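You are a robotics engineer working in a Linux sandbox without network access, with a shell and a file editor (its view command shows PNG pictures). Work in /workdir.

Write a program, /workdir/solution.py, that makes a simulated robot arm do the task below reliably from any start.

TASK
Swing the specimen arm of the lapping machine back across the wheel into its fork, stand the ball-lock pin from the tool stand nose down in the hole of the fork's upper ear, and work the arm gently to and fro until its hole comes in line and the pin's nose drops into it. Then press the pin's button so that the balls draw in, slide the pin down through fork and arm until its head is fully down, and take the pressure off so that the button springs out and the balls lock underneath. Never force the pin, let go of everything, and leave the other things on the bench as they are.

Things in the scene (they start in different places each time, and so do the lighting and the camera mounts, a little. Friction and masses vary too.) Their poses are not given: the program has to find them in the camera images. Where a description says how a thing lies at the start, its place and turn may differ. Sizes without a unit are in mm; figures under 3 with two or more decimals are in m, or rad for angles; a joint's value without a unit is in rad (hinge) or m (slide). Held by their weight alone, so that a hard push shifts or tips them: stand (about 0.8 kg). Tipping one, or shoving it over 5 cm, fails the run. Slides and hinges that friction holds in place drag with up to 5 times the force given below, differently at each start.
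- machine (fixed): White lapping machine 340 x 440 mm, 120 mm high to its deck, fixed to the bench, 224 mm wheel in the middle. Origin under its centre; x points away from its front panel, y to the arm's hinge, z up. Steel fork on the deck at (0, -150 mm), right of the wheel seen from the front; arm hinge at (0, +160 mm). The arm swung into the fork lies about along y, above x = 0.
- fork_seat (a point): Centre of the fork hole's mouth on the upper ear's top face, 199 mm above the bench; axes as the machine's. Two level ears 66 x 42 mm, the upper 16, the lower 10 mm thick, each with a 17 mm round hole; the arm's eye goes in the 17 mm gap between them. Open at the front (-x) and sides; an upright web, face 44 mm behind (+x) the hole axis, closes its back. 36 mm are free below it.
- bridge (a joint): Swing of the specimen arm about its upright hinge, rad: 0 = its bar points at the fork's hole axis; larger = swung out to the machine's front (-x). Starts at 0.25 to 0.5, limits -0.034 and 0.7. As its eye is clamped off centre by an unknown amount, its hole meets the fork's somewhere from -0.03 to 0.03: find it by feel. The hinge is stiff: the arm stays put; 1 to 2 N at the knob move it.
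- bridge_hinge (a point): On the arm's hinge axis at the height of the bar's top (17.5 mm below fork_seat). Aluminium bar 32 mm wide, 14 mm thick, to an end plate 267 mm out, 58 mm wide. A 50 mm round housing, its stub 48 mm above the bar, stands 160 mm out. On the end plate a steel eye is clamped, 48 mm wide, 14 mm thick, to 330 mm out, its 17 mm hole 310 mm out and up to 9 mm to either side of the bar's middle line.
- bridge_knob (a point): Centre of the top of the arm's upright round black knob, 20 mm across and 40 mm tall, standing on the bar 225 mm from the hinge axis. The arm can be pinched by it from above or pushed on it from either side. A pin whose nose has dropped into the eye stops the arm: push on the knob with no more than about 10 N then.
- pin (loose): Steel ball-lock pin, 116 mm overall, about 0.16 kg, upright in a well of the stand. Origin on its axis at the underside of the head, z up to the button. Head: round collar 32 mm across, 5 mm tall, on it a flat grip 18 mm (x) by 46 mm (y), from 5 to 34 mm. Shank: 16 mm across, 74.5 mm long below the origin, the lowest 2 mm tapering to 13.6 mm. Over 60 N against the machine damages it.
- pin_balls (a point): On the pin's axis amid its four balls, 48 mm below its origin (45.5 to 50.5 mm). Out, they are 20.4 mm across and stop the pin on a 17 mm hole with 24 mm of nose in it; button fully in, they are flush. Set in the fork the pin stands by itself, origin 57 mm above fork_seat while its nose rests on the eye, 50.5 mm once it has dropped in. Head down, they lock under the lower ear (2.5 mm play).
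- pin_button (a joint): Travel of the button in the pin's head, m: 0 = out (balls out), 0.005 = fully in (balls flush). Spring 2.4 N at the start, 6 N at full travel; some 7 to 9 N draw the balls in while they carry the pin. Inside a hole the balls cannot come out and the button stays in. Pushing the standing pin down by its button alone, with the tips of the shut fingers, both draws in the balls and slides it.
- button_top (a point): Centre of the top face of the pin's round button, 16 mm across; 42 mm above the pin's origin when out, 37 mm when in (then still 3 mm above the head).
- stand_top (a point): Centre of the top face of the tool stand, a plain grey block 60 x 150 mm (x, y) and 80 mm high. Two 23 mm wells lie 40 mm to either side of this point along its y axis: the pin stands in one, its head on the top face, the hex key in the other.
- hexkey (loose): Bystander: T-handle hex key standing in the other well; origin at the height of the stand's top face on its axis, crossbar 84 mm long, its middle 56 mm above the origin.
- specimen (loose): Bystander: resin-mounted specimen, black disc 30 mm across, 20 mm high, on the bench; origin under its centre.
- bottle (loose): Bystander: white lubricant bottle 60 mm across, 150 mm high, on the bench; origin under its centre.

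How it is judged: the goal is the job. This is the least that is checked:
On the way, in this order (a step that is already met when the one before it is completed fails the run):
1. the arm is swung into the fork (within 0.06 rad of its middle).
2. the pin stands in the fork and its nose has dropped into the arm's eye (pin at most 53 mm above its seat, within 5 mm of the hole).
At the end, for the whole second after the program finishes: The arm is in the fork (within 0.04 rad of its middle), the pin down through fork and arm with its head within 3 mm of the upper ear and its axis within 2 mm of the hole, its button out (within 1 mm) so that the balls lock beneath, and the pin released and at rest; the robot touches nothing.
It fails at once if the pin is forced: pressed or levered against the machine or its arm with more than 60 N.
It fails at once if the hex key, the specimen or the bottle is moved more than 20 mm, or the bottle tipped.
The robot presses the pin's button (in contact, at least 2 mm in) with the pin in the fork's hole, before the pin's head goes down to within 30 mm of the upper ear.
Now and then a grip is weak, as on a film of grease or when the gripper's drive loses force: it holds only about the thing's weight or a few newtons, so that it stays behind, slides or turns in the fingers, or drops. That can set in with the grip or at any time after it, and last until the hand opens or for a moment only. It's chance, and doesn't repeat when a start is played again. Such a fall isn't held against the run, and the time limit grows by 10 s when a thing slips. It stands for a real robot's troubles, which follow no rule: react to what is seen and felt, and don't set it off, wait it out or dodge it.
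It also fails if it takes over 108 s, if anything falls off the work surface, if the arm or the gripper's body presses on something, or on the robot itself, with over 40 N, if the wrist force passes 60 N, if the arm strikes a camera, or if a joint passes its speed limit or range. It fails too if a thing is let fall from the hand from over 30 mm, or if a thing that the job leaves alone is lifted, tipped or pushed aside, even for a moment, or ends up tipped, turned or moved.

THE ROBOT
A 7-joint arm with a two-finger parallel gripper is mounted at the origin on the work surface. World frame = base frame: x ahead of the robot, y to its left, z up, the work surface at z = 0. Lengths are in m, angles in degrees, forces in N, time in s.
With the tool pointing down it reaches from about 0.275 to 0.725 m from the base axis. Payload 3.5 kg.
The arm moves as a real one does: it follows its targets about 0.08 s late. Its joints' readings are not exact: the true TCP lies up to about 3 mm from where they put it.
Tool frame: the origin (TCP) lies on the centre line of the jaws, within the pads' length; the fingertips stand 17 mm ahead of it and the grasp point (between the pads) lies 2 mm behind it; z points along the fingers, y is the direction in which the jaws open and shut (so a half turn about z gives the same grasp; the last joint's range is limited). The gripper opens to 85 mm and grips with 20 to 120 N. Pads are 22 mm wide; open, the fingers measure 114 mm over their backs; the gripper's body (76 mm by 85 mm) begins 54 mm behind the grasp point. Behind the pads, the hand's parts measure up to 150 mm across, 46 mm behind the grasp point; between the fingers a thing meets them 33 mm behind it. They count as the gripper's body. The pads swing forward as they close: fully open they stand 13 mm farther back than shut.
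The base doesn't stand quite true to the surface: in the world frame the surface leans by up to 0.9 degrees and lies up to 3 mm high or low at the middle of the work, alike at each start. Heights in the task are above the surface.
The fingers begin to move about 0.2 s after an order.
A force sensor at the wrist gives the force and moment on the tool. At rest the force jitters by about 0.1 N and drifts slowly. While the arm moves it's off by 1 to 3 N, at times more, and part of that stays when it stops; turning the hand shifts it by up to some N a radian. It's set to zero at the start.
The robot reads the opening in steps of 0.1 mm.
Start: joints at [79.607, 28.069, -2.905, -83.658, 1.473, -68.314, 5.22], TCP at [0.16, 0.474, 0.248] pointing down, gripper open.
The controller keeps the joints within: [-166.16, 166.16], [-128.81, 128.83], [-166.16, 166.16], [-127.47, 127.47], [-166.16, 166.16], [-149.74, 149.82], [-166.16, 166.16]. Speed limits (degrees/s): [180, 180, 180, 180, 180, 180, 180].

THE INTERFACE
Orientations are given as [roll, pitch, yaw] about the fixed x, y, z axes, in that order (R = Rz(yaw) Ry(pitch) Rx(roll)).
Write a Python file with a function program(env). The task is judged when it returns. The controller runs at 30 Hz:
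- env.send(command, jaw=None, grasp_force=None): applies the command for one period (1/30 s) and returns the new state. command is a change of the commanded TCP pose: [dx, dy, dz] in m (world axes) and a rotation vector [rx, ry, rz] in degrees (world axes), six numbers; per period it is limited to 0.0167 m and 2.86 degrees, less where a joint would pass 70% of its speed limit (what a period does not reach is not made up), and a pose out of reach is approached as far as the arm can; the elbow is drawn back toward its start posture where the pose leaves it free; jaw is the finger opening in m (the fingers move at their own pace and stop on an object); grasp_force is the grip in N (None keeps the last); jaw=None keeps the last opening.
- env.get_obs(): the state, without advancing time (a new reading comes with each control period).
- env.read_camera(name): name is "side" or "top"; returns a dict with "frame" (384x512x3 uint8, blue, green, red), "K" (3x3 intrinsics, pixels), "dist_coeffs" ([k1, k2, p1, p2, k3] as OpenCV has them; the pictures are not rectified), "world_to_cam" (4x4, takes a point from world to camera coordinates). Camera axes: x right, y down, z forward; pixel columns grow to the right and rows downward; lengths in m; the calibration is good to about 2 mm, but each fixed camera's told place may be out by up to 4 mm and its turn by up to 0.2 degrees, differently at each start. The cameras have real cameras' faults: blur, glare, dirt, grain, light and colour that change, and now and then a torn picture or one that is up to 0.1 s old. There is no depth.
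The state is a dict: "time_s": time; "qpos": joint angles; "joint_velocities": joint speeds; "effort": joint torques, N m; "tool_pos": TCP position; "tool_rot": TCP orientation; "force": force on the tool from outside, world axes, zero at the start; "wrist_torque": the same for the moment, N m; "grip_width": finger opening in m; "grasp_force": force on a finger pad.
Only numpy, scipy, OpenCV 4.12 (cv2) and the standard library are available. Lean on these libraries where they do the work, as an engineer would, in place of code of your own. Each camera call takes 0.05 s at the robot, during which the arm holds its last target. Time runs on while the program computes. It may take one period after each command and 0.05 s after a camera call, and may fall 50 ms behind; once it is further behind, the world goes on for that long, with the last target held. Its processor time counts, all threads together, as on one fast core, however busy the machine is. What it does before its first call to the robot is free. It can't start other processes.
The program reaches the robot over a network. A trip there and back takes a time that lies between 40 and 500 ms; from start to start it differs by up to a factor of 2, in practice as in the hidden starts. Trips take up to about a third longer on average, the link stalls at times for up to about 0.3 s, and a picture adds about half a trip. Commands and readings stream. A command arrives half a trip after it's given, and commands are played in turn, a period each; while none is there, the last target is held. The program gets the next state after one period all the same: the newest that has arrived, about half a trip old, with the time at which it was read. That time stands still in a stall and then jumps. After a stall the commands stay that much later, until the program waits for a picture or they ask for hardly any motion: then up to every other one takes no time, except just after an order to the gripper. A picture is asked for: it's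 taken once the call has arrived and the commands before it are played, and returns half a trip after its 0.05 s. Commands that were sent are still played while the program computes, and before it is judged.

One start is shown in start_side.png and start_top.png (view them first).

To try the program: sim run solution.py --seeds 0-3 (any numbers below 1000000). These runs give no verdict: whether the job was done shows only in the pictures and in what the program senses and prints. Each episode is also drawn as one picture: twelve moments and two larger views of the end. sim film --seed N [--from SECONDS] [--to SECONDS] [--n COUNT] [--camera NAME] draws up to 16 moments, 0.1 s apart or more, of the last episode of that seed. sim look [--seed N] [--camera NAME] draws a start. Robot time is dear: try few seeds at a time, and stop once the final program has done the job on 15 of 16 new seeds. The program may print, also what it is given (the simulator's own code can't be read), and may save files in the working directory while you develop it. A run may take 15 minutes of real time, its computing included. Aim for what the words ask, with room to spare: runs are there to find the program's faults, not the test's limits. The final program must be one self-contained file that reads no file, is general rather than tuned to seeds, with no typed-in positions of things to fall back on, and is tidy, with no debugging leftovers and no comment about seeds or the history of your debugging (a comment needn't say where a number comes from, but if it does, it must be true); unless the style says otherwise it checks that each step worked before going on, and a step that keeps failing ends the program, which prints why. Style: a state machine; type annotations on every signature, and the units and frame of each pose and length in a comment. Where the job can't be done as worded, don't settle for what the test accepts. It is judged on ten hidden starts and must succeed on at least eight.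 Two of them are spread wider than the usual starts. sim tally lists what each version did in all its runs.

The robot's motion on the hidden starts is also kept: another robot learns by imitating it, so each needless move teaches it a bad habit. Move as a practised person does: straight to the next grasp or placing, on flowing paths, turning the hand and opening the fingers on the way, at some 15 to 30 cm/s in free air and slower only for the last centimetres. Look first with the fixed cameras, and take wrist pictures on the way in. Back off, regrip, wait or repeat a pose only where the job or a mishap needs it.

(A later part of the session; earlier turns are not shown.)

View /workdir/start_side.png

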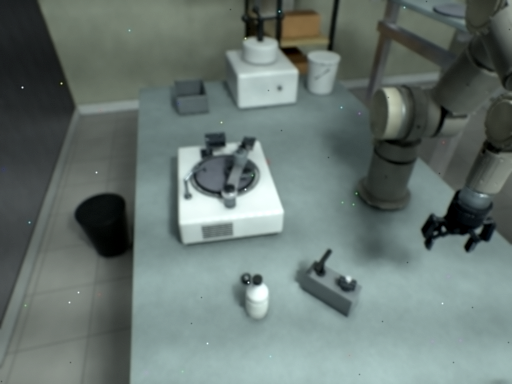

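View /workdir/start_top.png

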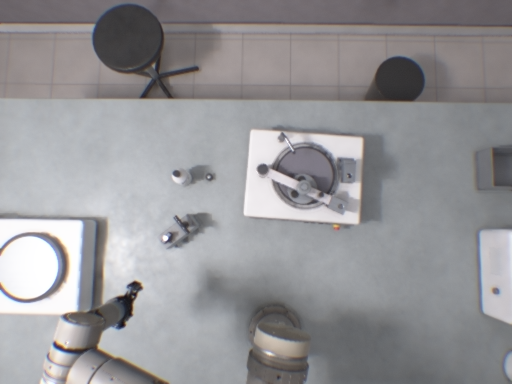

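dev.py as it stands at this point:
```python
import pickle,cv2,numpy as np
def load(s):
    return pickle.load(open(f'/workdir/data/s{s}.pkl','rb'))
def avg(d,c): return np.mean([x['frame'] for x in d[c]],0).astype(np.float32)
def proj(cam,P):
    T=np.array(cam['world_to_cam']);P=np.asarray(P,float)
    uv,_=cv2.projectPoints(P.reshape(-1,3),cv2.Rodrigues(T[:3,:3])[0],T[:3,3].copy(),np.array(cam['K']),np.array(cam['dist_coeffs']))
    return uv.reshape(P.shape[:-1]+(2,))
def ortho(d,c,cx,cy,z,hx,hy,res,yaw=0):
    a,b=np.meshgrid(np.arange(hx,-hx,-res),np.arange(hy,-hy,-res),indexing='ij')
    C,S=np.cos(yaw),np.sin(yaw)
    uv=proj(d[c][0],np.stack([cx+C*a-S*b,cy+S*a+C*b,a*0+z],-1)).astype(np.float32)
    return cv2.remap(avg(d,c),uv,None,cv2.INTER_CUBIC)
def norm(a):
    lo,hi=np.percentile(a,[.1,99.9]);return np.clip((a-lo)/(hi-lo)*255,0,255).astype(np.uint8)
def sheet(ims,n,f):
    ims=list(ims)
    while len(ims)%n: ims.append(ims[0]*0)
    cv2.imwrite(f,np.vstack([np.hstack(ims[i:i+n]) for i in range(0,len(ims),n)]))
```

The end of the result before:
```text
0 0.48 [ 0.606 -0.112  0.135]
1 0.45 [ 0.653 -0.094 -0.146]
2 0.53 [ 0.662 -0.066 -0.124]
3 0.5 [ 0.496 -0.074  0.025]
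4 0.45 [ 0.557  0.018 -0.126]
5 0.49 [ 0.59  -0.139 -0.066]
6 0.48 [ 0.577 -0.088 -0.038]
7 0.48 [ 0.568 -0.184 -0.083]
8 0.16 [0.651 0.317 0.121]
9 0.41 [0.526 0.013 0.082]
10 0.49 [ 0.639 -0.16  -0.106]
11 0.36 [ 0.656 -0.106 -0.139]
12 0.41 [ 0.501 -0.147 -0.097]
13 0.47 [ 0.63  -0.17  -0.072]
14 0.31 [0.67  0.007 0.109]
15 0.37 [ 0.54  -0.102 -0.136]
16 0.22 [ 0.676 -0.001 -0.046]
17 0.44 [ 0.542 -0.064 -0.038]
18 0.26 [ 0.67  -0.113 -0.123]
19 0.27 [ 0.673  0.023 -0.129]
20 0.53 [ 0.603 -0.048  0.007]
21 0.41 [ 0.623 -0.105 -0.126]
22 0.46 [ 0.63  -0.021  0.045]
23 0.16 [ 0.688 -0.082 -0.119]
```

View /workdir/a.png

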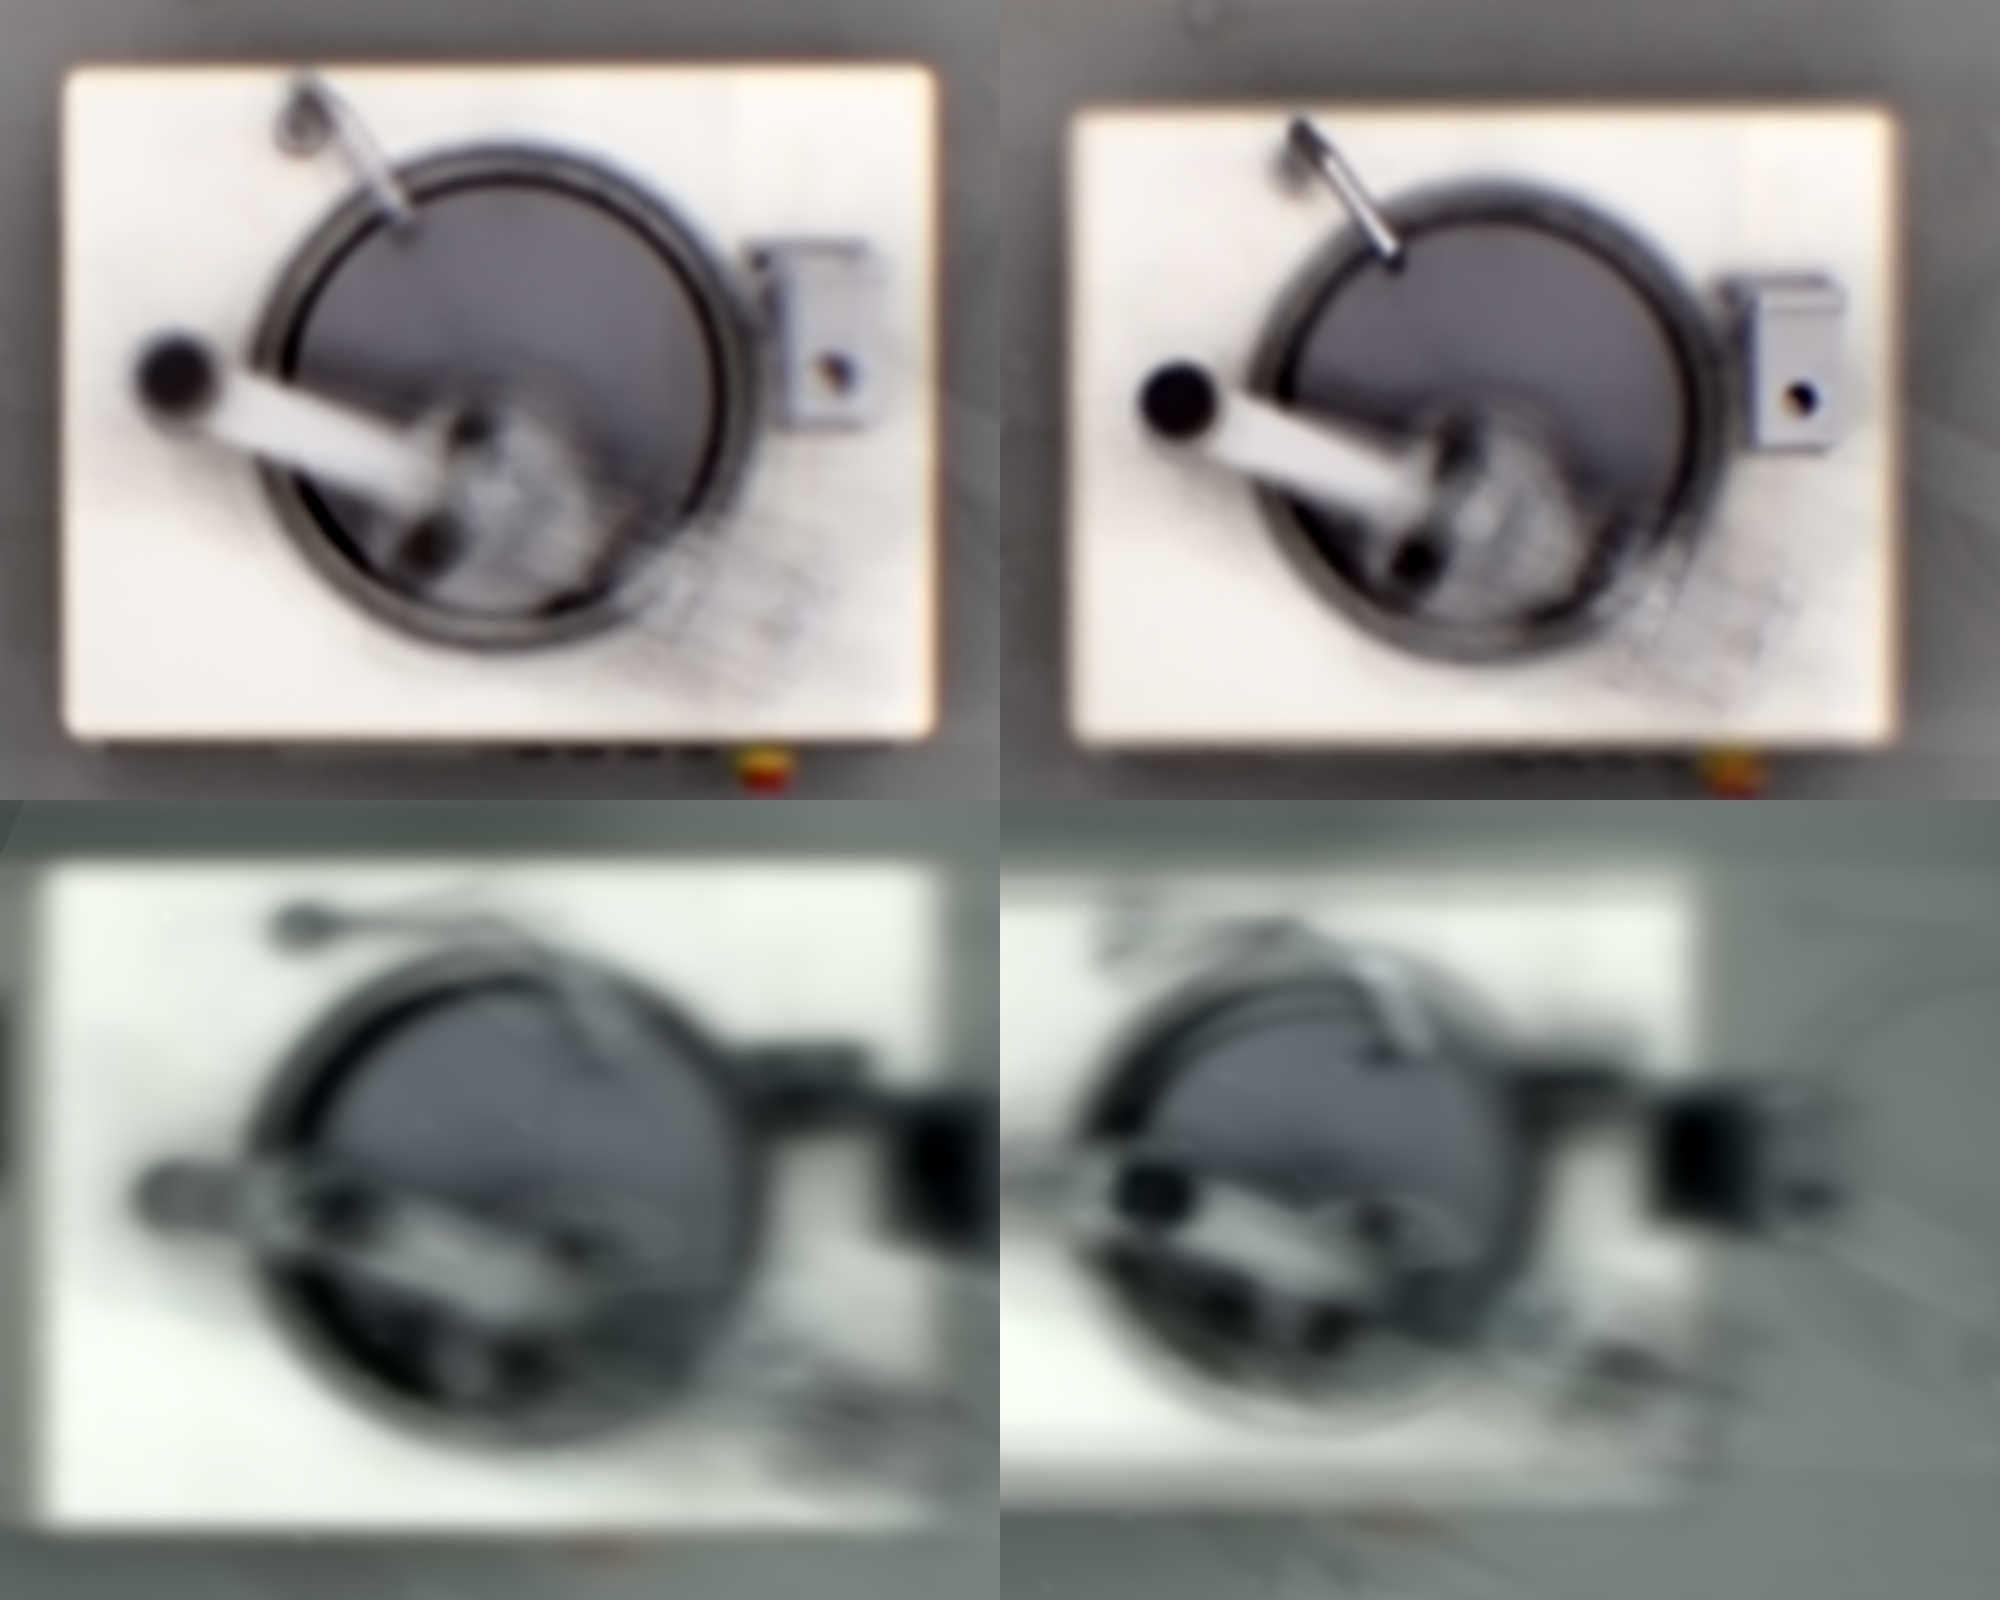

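```bash
cd /workdir; cat > p_head.py <<'E'
"""Swing the lapping machine's arm into its fork and lock it with the ball-lock pin.

Lengths are in m, angles in rad, forces in N and times in s. Positions are in the world
(robot base) frame unless a comment names another frame.
"""
from __future__ import annotations

from collections import deque
from dataclasses import dataclass
from enum import Enum, auto
from typing import Any, Callable, Sequence

import cv2
import numpy as np
from scipy.interpolate import BSpline
from scipy.optimize import least_squares
from scipy.spatial.transform import Rotation

Array = np.ndarray

E
cat > p_vis.py <<'E'
# How the robot's base stands to the bench, world frame.
BENCH_MIDDLE = np.array([0.5, 0.0, 0.0])  # m, a point of the bench's surface
BENCH_SLOPE = np.array([0.0, 0.0])  # rise of the surface per m along x and y

# Machine, m in the machine's frame (origin on the bench under its centre).
HINGE = np.array([0.0, 0.160, 0.0])
SEAT = np.array([0.0, -0.150, 0.199])
BAR_TOP = 0.1815
KNOB_TOP = BAR_TOP + 0.040
KNOB_OUT = 0.225  # m from the hinge axis
KNOB_RADIUS = 0.010

# Stand and pin, m: above the bench, between the wells, above the pin's origin.
STAND_TOP = 0.080
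WELL_PITCH = 0.080
BUTTON_TOP = 0.042


# ---------------------------------------------------------------- geometry

UP = np.append(-BENCH_SLOPE, 1.0) / np.hypot(1.0, np.linalg.norm(BENCH_SLOPE))  # bench normal
LEAN = Rotation.from_rotvec(np.cross([0.0, 0.0, 1.0], UP))  # takes world z to the bench normal


class Frame:
    """A frame standing on the bench at xy (m, world), turned by yaw (rad) about its normal."""

    def __init__(self, xy: Sequence[float], yaw: float) -> None:
        height = BENCH_MIDDLE[2] + BENCH_SLOPE @ (np.asarray(xy[:2]) - BENCH_MIDDLE[:2])
        self.origin = np.array([xy[0], xy[1], height])  # m, world
        self.yaw = float(yaw)
        self.axes = (LEAN * Rotation.from_euler("z", yaw)).as_matrix().T  # rows x, y, z, world

    def to_world(self, local: Array | Sequence[float]) -> Array:
        """Points in this frame (m) as world points (m)."""
        return np.asarray(local) @ self.axes + self.origin

    def to_local(self, world: Array) -> Array:
        """World points (m) as points in this frame (m)."""
        return (world - self.origin) @ self.axes.T


def wrap(angle: float, period: float = 2 * np.pi) -> float:
    """The equivalent of an angle (rad) that is nearest to zero."""
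    return (angle + period / 2) % period - period / 2


# ---------------------------------------------------------------- vision

class View:
    """The grey median of a few pictures from one fixed camera, with its calibration."""

    def __init__(self, shots: list[dict[str, Any]], blur: float) -> None:
        greys = [cv2.cvtColor(shot["frame"], cv2.COLOR_BGR2GRAY) for shot in shots]
        self.grey = np.median(greys, axis=0).astype(np.float32)
        self.blur = blur  # pixels, of the lens
        self.k = np.asarray(shots[0]["K"], float)
        self.dist = np.asarray(shots[0]["dist_coeffs"], float)
        self.pose = np.asarray(shots[0]["world_to_cam"], float)
        self.eye = np.linalg.inv(self.pose)[:3, 3]  # m, world
        maps = cv2.initUndistortRectifyMap(self.k, self.dist, None, self.k,
                                           self.grey.shape[::-1], cv2.CV_32FC1)
        self.grey = cv2.remap(self.grey, *maps, cv2.INTER_CUBIC, borderMode=cv2.BORDER_REPLICATE)
        self.matrix = self.k @ self.pose[:3]

    def project(self, points: Array) -> Array:
        """Pixels of world points (m) in the rectified picture."""
        rays = points @ self.matrix[:, :3].T + self.matrix[:, 3]
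        return rays[..., :2] / rays[..., 2:]

    def sample(self, points: Array) -> Array:
        """Grey values at a 2-D grid of world points (m)."""
        return cv2.remap(self.grey, self.project(points).astype(np.float32), None,
                         cv2.INTER_LINEAR, borderMode=cv2.BORDER_REPLICATE)


def prism(frame: Frame, outline: Array, low: float, high: float) -> Array:
    """Lower and upper rim (m, world) of an upright convex prism given in a frame (m)."""
    return frame.to_world([np.c_[outline, np.full(len(outline), z)] for z in (low, high)])


def box(frame: Frame, x: float, y: float, dx: float, dy: float, low: float, high: float) -> Array:
    """A block of dx by dy centred on (x, y); m in the frame."""
    corners = np.array([[1, 1], [-1, 1], [-1, -1], [1, -1]]) * [dx / 2, dy / 2]
    return prism(frame, corners + [x, y], low, high)


def disc(frame: Frame, x: float, y: float, radius: float, low: float, high: float) -> Array:
    """An upright cylinder centred on (x, y); m in the frame."""
    turn = np.linspace(0, 2 * np.pi, 40, endpoint=False)
    return prism(frame, np.c_[x + radius * np.cos(turn), y + radius * np.sin(turn)], low, high)


def machine_model(xy: Array, angles: Array) -> list[Array]:
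    """The machine at xy (m, world), from the bottom up; angles: its yaw, the arm's swing."""
    body = Frame(xy, angles[0])
    arm = Frame(body.to_world(HINGE), angles[0] - angles[1] - np.pi / 2)  # x along the bar
    return [
        box(body, 0, 0, 0.340, 0.440, 0.012, 0.118),  # housing
        disc(body, 0, 0, 0.129, 0.120, 0.134),  # splash ring
        disc(body, 0, 0, 0.116, 0.134, 0.134),  # gap round the wheel
        disc(body, 0, 0, 0.106, 0.138, 0.138),  # lapping cloth
        box(body, 0.055, -0.150, 0.042, 0.056, 0.120, 0.128),  # fork's foot
        box(body, 0.050, -0.150, 0.012, 0.042, 0.128, 0.156),  # web
        box(body, 0.017, -0.150, 0.078, 0.042, 0.156, 0.199),  # ears
        disc(arm, 0.160, 0, 0.056, 0.140, 0.152),  # specimen holder
        disc(arm, 0, 0, 0.021, 0.120, 0.168),  # hinge post
        box(arm, 0.130, 0, 0.260, 0.032, 0.1675, BAR_TOP),  # bar
        box(arm, 0.295, 0, 0.070, 0.050, 0.1675, BAR_TOP),  # eye
        disc(arm, 0, 0, 0.018, 0.190, 0.200),  # hinge cap
        disc(arm, 0.160, 0, 0.025, BAR_TOP, 0.215),  # spindle housing
        disc(arm, KNOB_OUT, 0, KNOB_RADIUS, BAR_TOP, KNOB_TOP),
    ]


def stand_model(xy: Array, angles: Array) -> list[Array]:
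    """The stand with its pin at xy (m, world); angles: yaws of stand (y to the key), pin, key."""
    stand, pin = Frame(xy, angles[0]), Frame(xy, angles[1])
    key = Frame(stand.to_world([0, WELL_PITCH, 0]), angles[2])
    return [
        box(stand, 0, WELL_PITCH / 2, 0.060, 0.150, 0, STAND_TOP),
        disc(key, 0, 0, 0.015, STAND_TOP, STAND_TOP + 0.005),  # key's collar
        disc(pin, 0, 0, 0.016, STAND_TOP, STAND_TOP + 0.005),  # pin's collar
        box(pin, 0, 0, 0.018, 0.046, STAND_TOP + 0.005, STAND_TOP + 0.034),  # grip
        disc(pin, 0, 0, 0.008, STAND_TOP + 0.034, STAND_TOP + BUTTON_TOP),  # button
        disc(key, 0, 0, 0.006, STAND_TOP + 0.005, STAND_TOP + 0.050),  # key's stem
        box(key, 0, 0, 0.084, 0.013, STAND_TOP + 0.052, STAND_TOP + 0.060),  # crossbar
    ]


def band_pass(image: Array, fine: float, coarse: float) -> Array:
    """Keep the detail between two scales (pixels): this drops grain and uneven lighting."""
    smooth = cv2.GaussianBlur(image.astype(np.float32), (0, 0), fine)
    return smooth - cv2.GaussianBlur(smooth, (0, 0), coarse)


class Patch:
    """The part of a view around a model, for comparison with drawings of that model."""

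    ZOOM = 4  # drawn pixels per camera pixel
    FINE, COARSE = 0.6, 2.5  # pixels

    def __init__(self, view: View, model: list[Array]) -> None:
        self.view = view
        pixels = view.project(np.concatenate(model, axis=1)).reshape(-1, 2)
        limit = np.array(view.grey.shape[::-1])
        self.corner = np.clip(pixels.min(0).astype(int) - 6, 0, limit - 12)
        end = np.clip(pixels.max(0).astype(int) + 8, self.corner + 12, limit)
        seen = band_pass(view.grey[self.corner[1]:end[1], self.corner[0]:end[0]],
                         self.FINE, self.COARSE)
        self.seen = seen / (seen.std() + 1e-3)
        self.shades = np.zeros(256, np.float32)

    def draw(self, model: list[Array]) -> Array:
        """An enlarged picture in which each pixel holds the number of the face seen there."""
        faces = []
        for rims in model:
            pixels = (self.view.project(rims) - self.corner + 0.5) * self.ZOOM - 0.5
            pixels = np.rint(pixels * 16).astype(np.int32)
            if rims.shape[1] == 4:
                for i in range(4):
                    facing = (rims[1, i] - rims[1, i - 3]) @ (self.view.eye - rims[1, i]) > 0
                    faces.append(pixels[[0, 0, 1, 1], [i - 1, i, i, i - 1]] if facing else None)
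            else:
                faces.append(cv2.convexHull(pixels.reshape(-1, 2)))
            faces.append(pixels[1])
        labels = np.zeros(np.multiply(self.seen.shape, self.ZOOM), np.uint8)
        for number, face in enumerate(faces, 1):
            if face is not None:
                cv2.fillConvexPoly(labels, face, number, shift=4)
        return labels

    def soften(self, image: Array) -> Array:
        """Give a drawing the lens's blur and the filtering of the seen patch."""
        return band_pass(image, float(np.hypot(self.FINE, self.view.blur)), self.COARSE)

    def shade(self, model: list[Array]) -> float:
        """Fit each face's brightness; returns the share of the patch's detail explained."""
        labels = self.draw(model)
        count = int(labels.max()) + 1
        cells = np.arange(self.seen.size).reshape(self.seen.shape) * count
        cells = cells.repeat(self.ZOOM, 0).repeat(self.ZOOM, 1) + labels
        cover = np.bincount(cells.ravel(), minlength=self.seen.size * count)
        basis = self.soften(cover.reshape(*self.seen.shape, count)).reshape(-1, count)
        basis /= self.ZOOM ** 2
        self.shades[:count] = np.linalg.solve(basis.T @ basis + 0.02 * np.eye(count),
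                                              basis.T @ self.seen.ravel())
        return float(np.mean(self.seen ** 2) - np.mean(self.mismatch(model) ** 2))

    def mismatch(self, model: list[Array]) -> Array:
        """Drawing minus picture, pixel by pixel."""
        drawn = cv2.resize(cv2.LUT(self.draw(model), self.shades), self.seen.shape[::-1],
                           interpolation=cv2.INTER_AREA)
        return (self.soften(drawn) - self.seen).ravel()


@dataclass
class Sighting:
    """A model fitted to the top and the side view."""

    top_xy: Array  # m, world, by the top camera
    side_xy: Array  # m, world, by the side camera
    angles: Array  # rad, as the model takes them
    scores: Array  # share of the detail explained in each view

    @property
    def xy(self) -> Array:
        """Both cameras' places merged (m, world); the side view counts only if it agrees."""
        gap = self.side_xy - self.top_xy
        return self.top_xy + (np.linalg.norm(gap) < 0.02) * np.array([0.45, 0.25]) * gap


def fit_model(views: Sequence[View], model: Callable[[Array, Array], list[Array]],
              xy: Array, angles: Sequence[float], angle_steps: Sequence[float]) -> Sighting:
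    """Refine a place (m, world) and angles (rad); each camera gets a place of its own."""
    steps = np.r_[np.full(4, 0.0015), angle_steps]
    guess = np.r_[xy, xy, angles] / steps
    patches = [Patch(view, model(xy, np.asarray(angles))) for view in views]

    def posed(scaled: Array, camera: int) -> list[Array]:
        values = scaled * steps
        return model(values[2 * camera:2 * camera + 2], values[4:])

    def residual(scaled: Array) -> Array:
        return np.concatenate([p.mismatch(posed(scaled, i)) for i, p in enumerate(patches)],
                              dtype=float)

    def jacobian(scaled: Array) -> Array:
        return np.transpose([residual(scaled + half) - residual(scaled - half)
                             for half in np.eye(len(scaled)) / 2])

    for _ in range(4):
        for i, patch in enumerate(patches):
            patch.shade(posed(guess, i))
        guess = least_squares(residual, guess, jacobian, loss="soft_l1", f_scale=1.5, max_nfev=3).x
    scores = np.array([patch.shade(posed(guess, i)) for i, patch in enumerate(patches)])
    return Sighting(*np.split(guess * steps, [2, 4]), scores)


def search_plan(view: View, pattern: Callable[[Array, Array], Array], height: float, cell: float,
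                half: float, yaws: Array) -> list[tuple[float, Array, float]]:
    """Match a flat pattern against a plan of the work area at a height above the bench (m).

    cell is the plan's resolution and half the pattern's half size (m). Returns the best
    (score, xy in m in the world, yaw) for each yaw, best first.
    """
    xs, ys = np.arange(0.2 - half, 0.8 + half, cell), np.arange(-0.6 - half, 0.6 + half, cell)
    grid = np.stack(np.meshgrid(xs, ys, [height], indexing="ij"), -1)[:, :, 0]
    grid = Frame([0, 0], 0).to_world(grid)
    plan = band_pass(np.log(view.sample(grid).clip(0) + 20), 0.6, 4)
    n = int(half / cell)
    u, v = np.mgrid[-n:n + 1, -n:n + 1] * cell
    matches = []
    for yaw in yaws:
        c, s = np.cos(yaw), np.sin(yaw)
        template = band_pass(pattern(c * u + s * v, c * v - s * u), 0.9, 4)
        _, score, _, at = cv2.minMaxLoc(cv2.matchTemplate(plan, template, cv2.TM_CCOEFF_NORMED))
        matches.append((score, grid[at[1] + n, at[0] + n, :2], yaw))
    return sorted(matches, key=lambda match: -match[0])


def find_machine(views: Sequence[View]) -> Sighting:
    """Locate the machine and the swing of its arm."""
    def pattern(x: Array, y: Array) -> Array:
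        deck = (abs(x) < 0.170) & (abs(y) < 0.220)
        return 1.0 * deck - (np.hypot(x, y) < 0.128) - (np.hypot(x, y - HINGE[1]) < 0.020)

    _, xy, yaw = search_plan(views[0], pattern, 0.122, 0.006, 0.29,
                             np.radians(np.arange(-45, 46, 3)))[0]
    patch = Patch(views[0], machine_model(xy, np.array([yaw, 0.0])))
    swing = max(np.arange(0.0, 0.7, 0.03),
                key=lambda angle: patch.shade(machine_model(xy, np.array([yaw, angle]))))
    return fit_model(views, machine_model, xy, [yaw, swing], [0.008, 0.01])


def find_pin(views: Sequence[View]) -> Sighting:
    """Locate the pin in its stand: a bright button on a dark grip, beside the key's crossbar."""
    def pattern(x: Array, y: Array) -> Array:
        along = y + WELL_PITCH / 2
        head = ((abs(x) < 0.009) & (abs(along) < 0.023)) | (np.hypot(x, along) < 0.016)
        crossbar = (abs(x) < 0.042) & (abs(y - WELL_PITCH / 2) < 0.008)
        return 2.0 * (np.hypot(x, along) < 0.008) - head - crossbar

    def plausibility(guess: tuple[Array, Array]) -> float:
        model = stand_model(*guess)
        return sum(Patch(view, model).shade(model) for view in views)

    matches = search_plan(views[0], pattern, STAND_TOP + BUTTON_TOP, 0.003, 0.075,
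                          np.radians(np.arange(0, 360, 10)))
    guesses = [(Frame(xy, yaw).to_world([0, -WELL_PITCH / 2, 0])[:2], yaw + np.array([turn, turn, 0]))
               for _, xy, yaw in matches[:8] for turn in (-0.15, 0.0, 0.15)]
    return fit_model(views, stand_model, *max(guesses, key=plausibility), [0.025, 0.1, 0.05])


E
cat > tv.py <<'E'
import sys,time,os
os.environ['OPENBLAS_NUM_THREADS']='1'
from dev import *
cv2.setNumThreads(1)
open('vis.py','w').write(open('p_head.py').read()+open('p_vis.py').read())
import vis as V
np.set_printoptions(precision=3,suppress=True,linewidth=200)
ims=[];im2=[];R=[]
def ov(v,model,c,h,z):
    u=v.project(np.array(c)).astype(int)-h
    a=cv2.cvtColor(norm(cv2.resize(v.grey[u[1]:u[1]+2*h,u[0]:u[0]+2*h],None,fx=z,fy=z,interpolation=cv2.INTER_CUBIC)),cv2.COLOR_GRAY2BGR)
    for r in model: cv2.polylines(a,[np.rint(((v.project(r[1])-u+.5)*z-.5)*16).astype(np.int32)],True,(0,0,255),1,cv2.LINE_AA,4)
    return a
for s in range(24):
    d=load(s);t=time.process_time();vs=[V.View(d['top'][:3],.7),V.View(d['side'][:3],1.1)]
    m=V.find_machine(vs);t1=time.process_time();p=V.find_pin(vs);t2=time.process_time()
    print(s,m.top_xy,(1e3*(m.side_xy-m.top_xy)).round(1),m.angles,m.scores,'|',p.top_xy,(1e3*(p.side_xy-p.top_xy)).round(1),np.degrees([p.angles[0],*(p.angles[1:]-p.angles[0])]).round(),p.scores,'%.1f %.1f'%(t1-t,t2-t1))
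    R.append((m,p))
    for v,xy in zip(vs,(p.top_xy,p.side_xy)): M=V.stand_model(xy,p.angles);ims.append(ov(v,[M[0],M[3],M[6]],M[0][1].mean(0),30,4))
    M=V.machine_model(m.top_xy,m.angles);im2.append(ov(vs[0],M,M[0][1].mean(0),75,2))
sheet(ims,8,'a.png');sheet(im2,6,'b.png');pickle.dump(R,open('R.pkl','wb'))
for k in (0,1):
    g=np.array([r[k].side_xy-r[k].top_xy for r in R])*1e3;print(g.mean(0),g.std(0))
g=np.array([r[0].side_xy-r[0].top_xy-r[1].side_xy+r[1].top_xy for r in R])*1e3;print(g.mean(0),g.std(0))
E
python3 tv.py
```

View /workdir/a.png

```text
0 [ 0.606 -0.113] [ 5.7 -4.4] [0.132 0.318] [0.693 0.408] | [0.467 0.203] [ 7.  -3.4] [343.  13.  -3.] [0.732 0.661] 0.7 0.3
1 [ 0.653 -0.094] [-2.9  3.7] [-0.147  0.447] [0.646 0.426] | [0.525 0.357] [-2.6  1.2] [171. -20.   1.] [0.561 0.688] 0.7 0.3
2 [ 0.663 -0.066] [-0.7 -7.8] [-0.124  0.406] [0.699 0.515] | [0.365 0.441] [4.3 6.4] [204.   5.   6.] [0.627 0.877] 0.8 0.3
3 [ 0.496 -0.075] [-0.5  4.6] [0.023 0.282] [0.592 0.396] | [0.378 0.314] [1.9 6.7] [19. -3.  6.] [0.686 0.794] 0.7 0.3
4 [0.558 0.018] [ 1.9 -2.1] [-0.132  0.397] [0.606 0.456] | [0.506 0.463] [-0.   0.6] [11.  9. 10.] [0.588 0.699] 0.7 0.3
5 [ 0.59 -0.14] [2.8 0.3] [-0.066  0.256] [0.63  0.311] | [0.508 0.234] [1.1 0.2] [182.  14.   1.] [0.611 0.618] 0.6 0.3
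6 [ 0.578 -0.088] [1.1 2.8] [-0.041  0.49 ] [0.628 0.476] | [0.422 0.345] [2.6 4.9] [188.  11. -11.] [0.741 0.774] 0.6 0.3
7 [ 0.568 -0.184] [0.6 6.8] [-0.082  0.327] [0.66  0.396] | [0.42  0.247] [0.9 3.5] [332.  -4.   9.] [0.674 0.63 ] 0.7 0.3
8 [ 0.686 -0.01 ] [-0.9 -3.8] [0.084 0.461] [0.656 0.456] | [0.403 0.274] [-0.5  0.2] [167. -12.   3.] [0.676 0.747] 0.7 0.2
9 [0.526 0.012] [1.4 9.5] [0.078 0.426] [0.524 0.352] | [0.45  0.495] [0.4 5.5] [184.  10.   5.] [0.48  0.413] 0.7 0.3
10 [ 0.64 -0.16] [0.4 6.1] [-0.106  0.371] [0.675 0.461] | [0.412 0.254] [0.8 7.2] [30.  9.  8.] [0.734 0.756] 0.7 0.3
11 [ 0.658 -0.105] [ 7.1 -3.7] [-0.139  0.283] [0.464 0.481] | [0.444 0.301] [ 8.  -2.3] [160. -12.  -1.] [0.617 0.731] 0.8 0.3
12 [ 0.501 -0.146] [  1.6 -11.7] [-0.097  0.34 ] [0.535 0.45 ] | [0.527 0.394] [ 2.6 -1.5] [15. -7. -5.] [0.725 0.633] 0.8 0.3
13 [ 0.63  -0.171] [-7.4 -3.4] [-0.071  0.267] [0.631 0.426] | [0.624 0.227] [-0.7  6.7] [184.  -6.  -7.] [0.542 0.236] 0.6 0.3
14 [0.67  0.008] [ 3.1 -2.4] [0.11  0.418] [0.493 0.371] | [0.56  0.439] [ 5.3 -2.7] [ 44. -19.  -1.] [0.587 0.356] 0.7 0.3
15 [ 0.539 -0.102] [-2.1 -0.6] [-0.14   0.391] [0.585 0.48 ] | [0.415 0.409] [0.6 1.3] [191.   1.  18.] [0.549 0.325] 0.7 0.3
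16 [0.677 0.   ] [ 6.2 -3.3] [-0.045  0.41 ] [0.607 0.364] | [0.359 0.431] [7.9 1.6] [207.   0. -11.] [0.736 0.692] 0.6 0.3
17 [ 0.542 -0.065] [ 5.7 -5. ] [-0.042  0.303] [0.588 0.399] | [0.588 0.241] [-0.7  3. ] [31.  1. -2.] [0.383 0.02 ] 0.7 0.2
18 [ 0.672 -0.113] [0.2 6.5] [-0.127  0.482] [0.533 0.461] | [0.45  0.466] [1.  4.6] [173.  10.   6.] [0.816 0.774] 0.8 0.3
19 [0.673 0.024] [-0.8 -4.7] [-0.128  0.322] [0.629 0.47 ] | [0.372 0.292] [2.  0.9] [204.  -1.  -0.] [0.768 0.812] 0.8 0.3
20 [ 0.603 -0.048] [ 4.2 -1. ] [0.006 0.353] [0.671 0.444] | [0.364 0.357] [2.9 1.1] [-2. 13. -8.] [0.534 0.372] 0.5 0.3
21 [ 0.623 -0.105] [-5.8  2.1] [-0.125  0.415] [0.531 0.392] | [0.379 0.413] [-1.2  0.7] [193. -13.  -9.] [0.729 0.637] 0.6 0.3
22 [ 0.63  -0.022] [0.4 2.8] [0.046 0.366] [0.631 0.404] | [0.517 0.361] [-0.7  2.1] [161.  -6. -14.] [0.684 0.518] 0.7 0.3
23 [ 0.688 -0.081] [ 0.9 -2.7] [-0.114  0.411] [0.53  0.469] | [0.539 0.385] [1.1 1.4] [181.   3.  -5.] [0.783 0.401] 0.8 0.3
[ 0.927 -0.482] [3.441 5.002]
[1.827 2.068] [2.784 3.002]
[-0.899 -2.55 ] [2.576 4.421]
```

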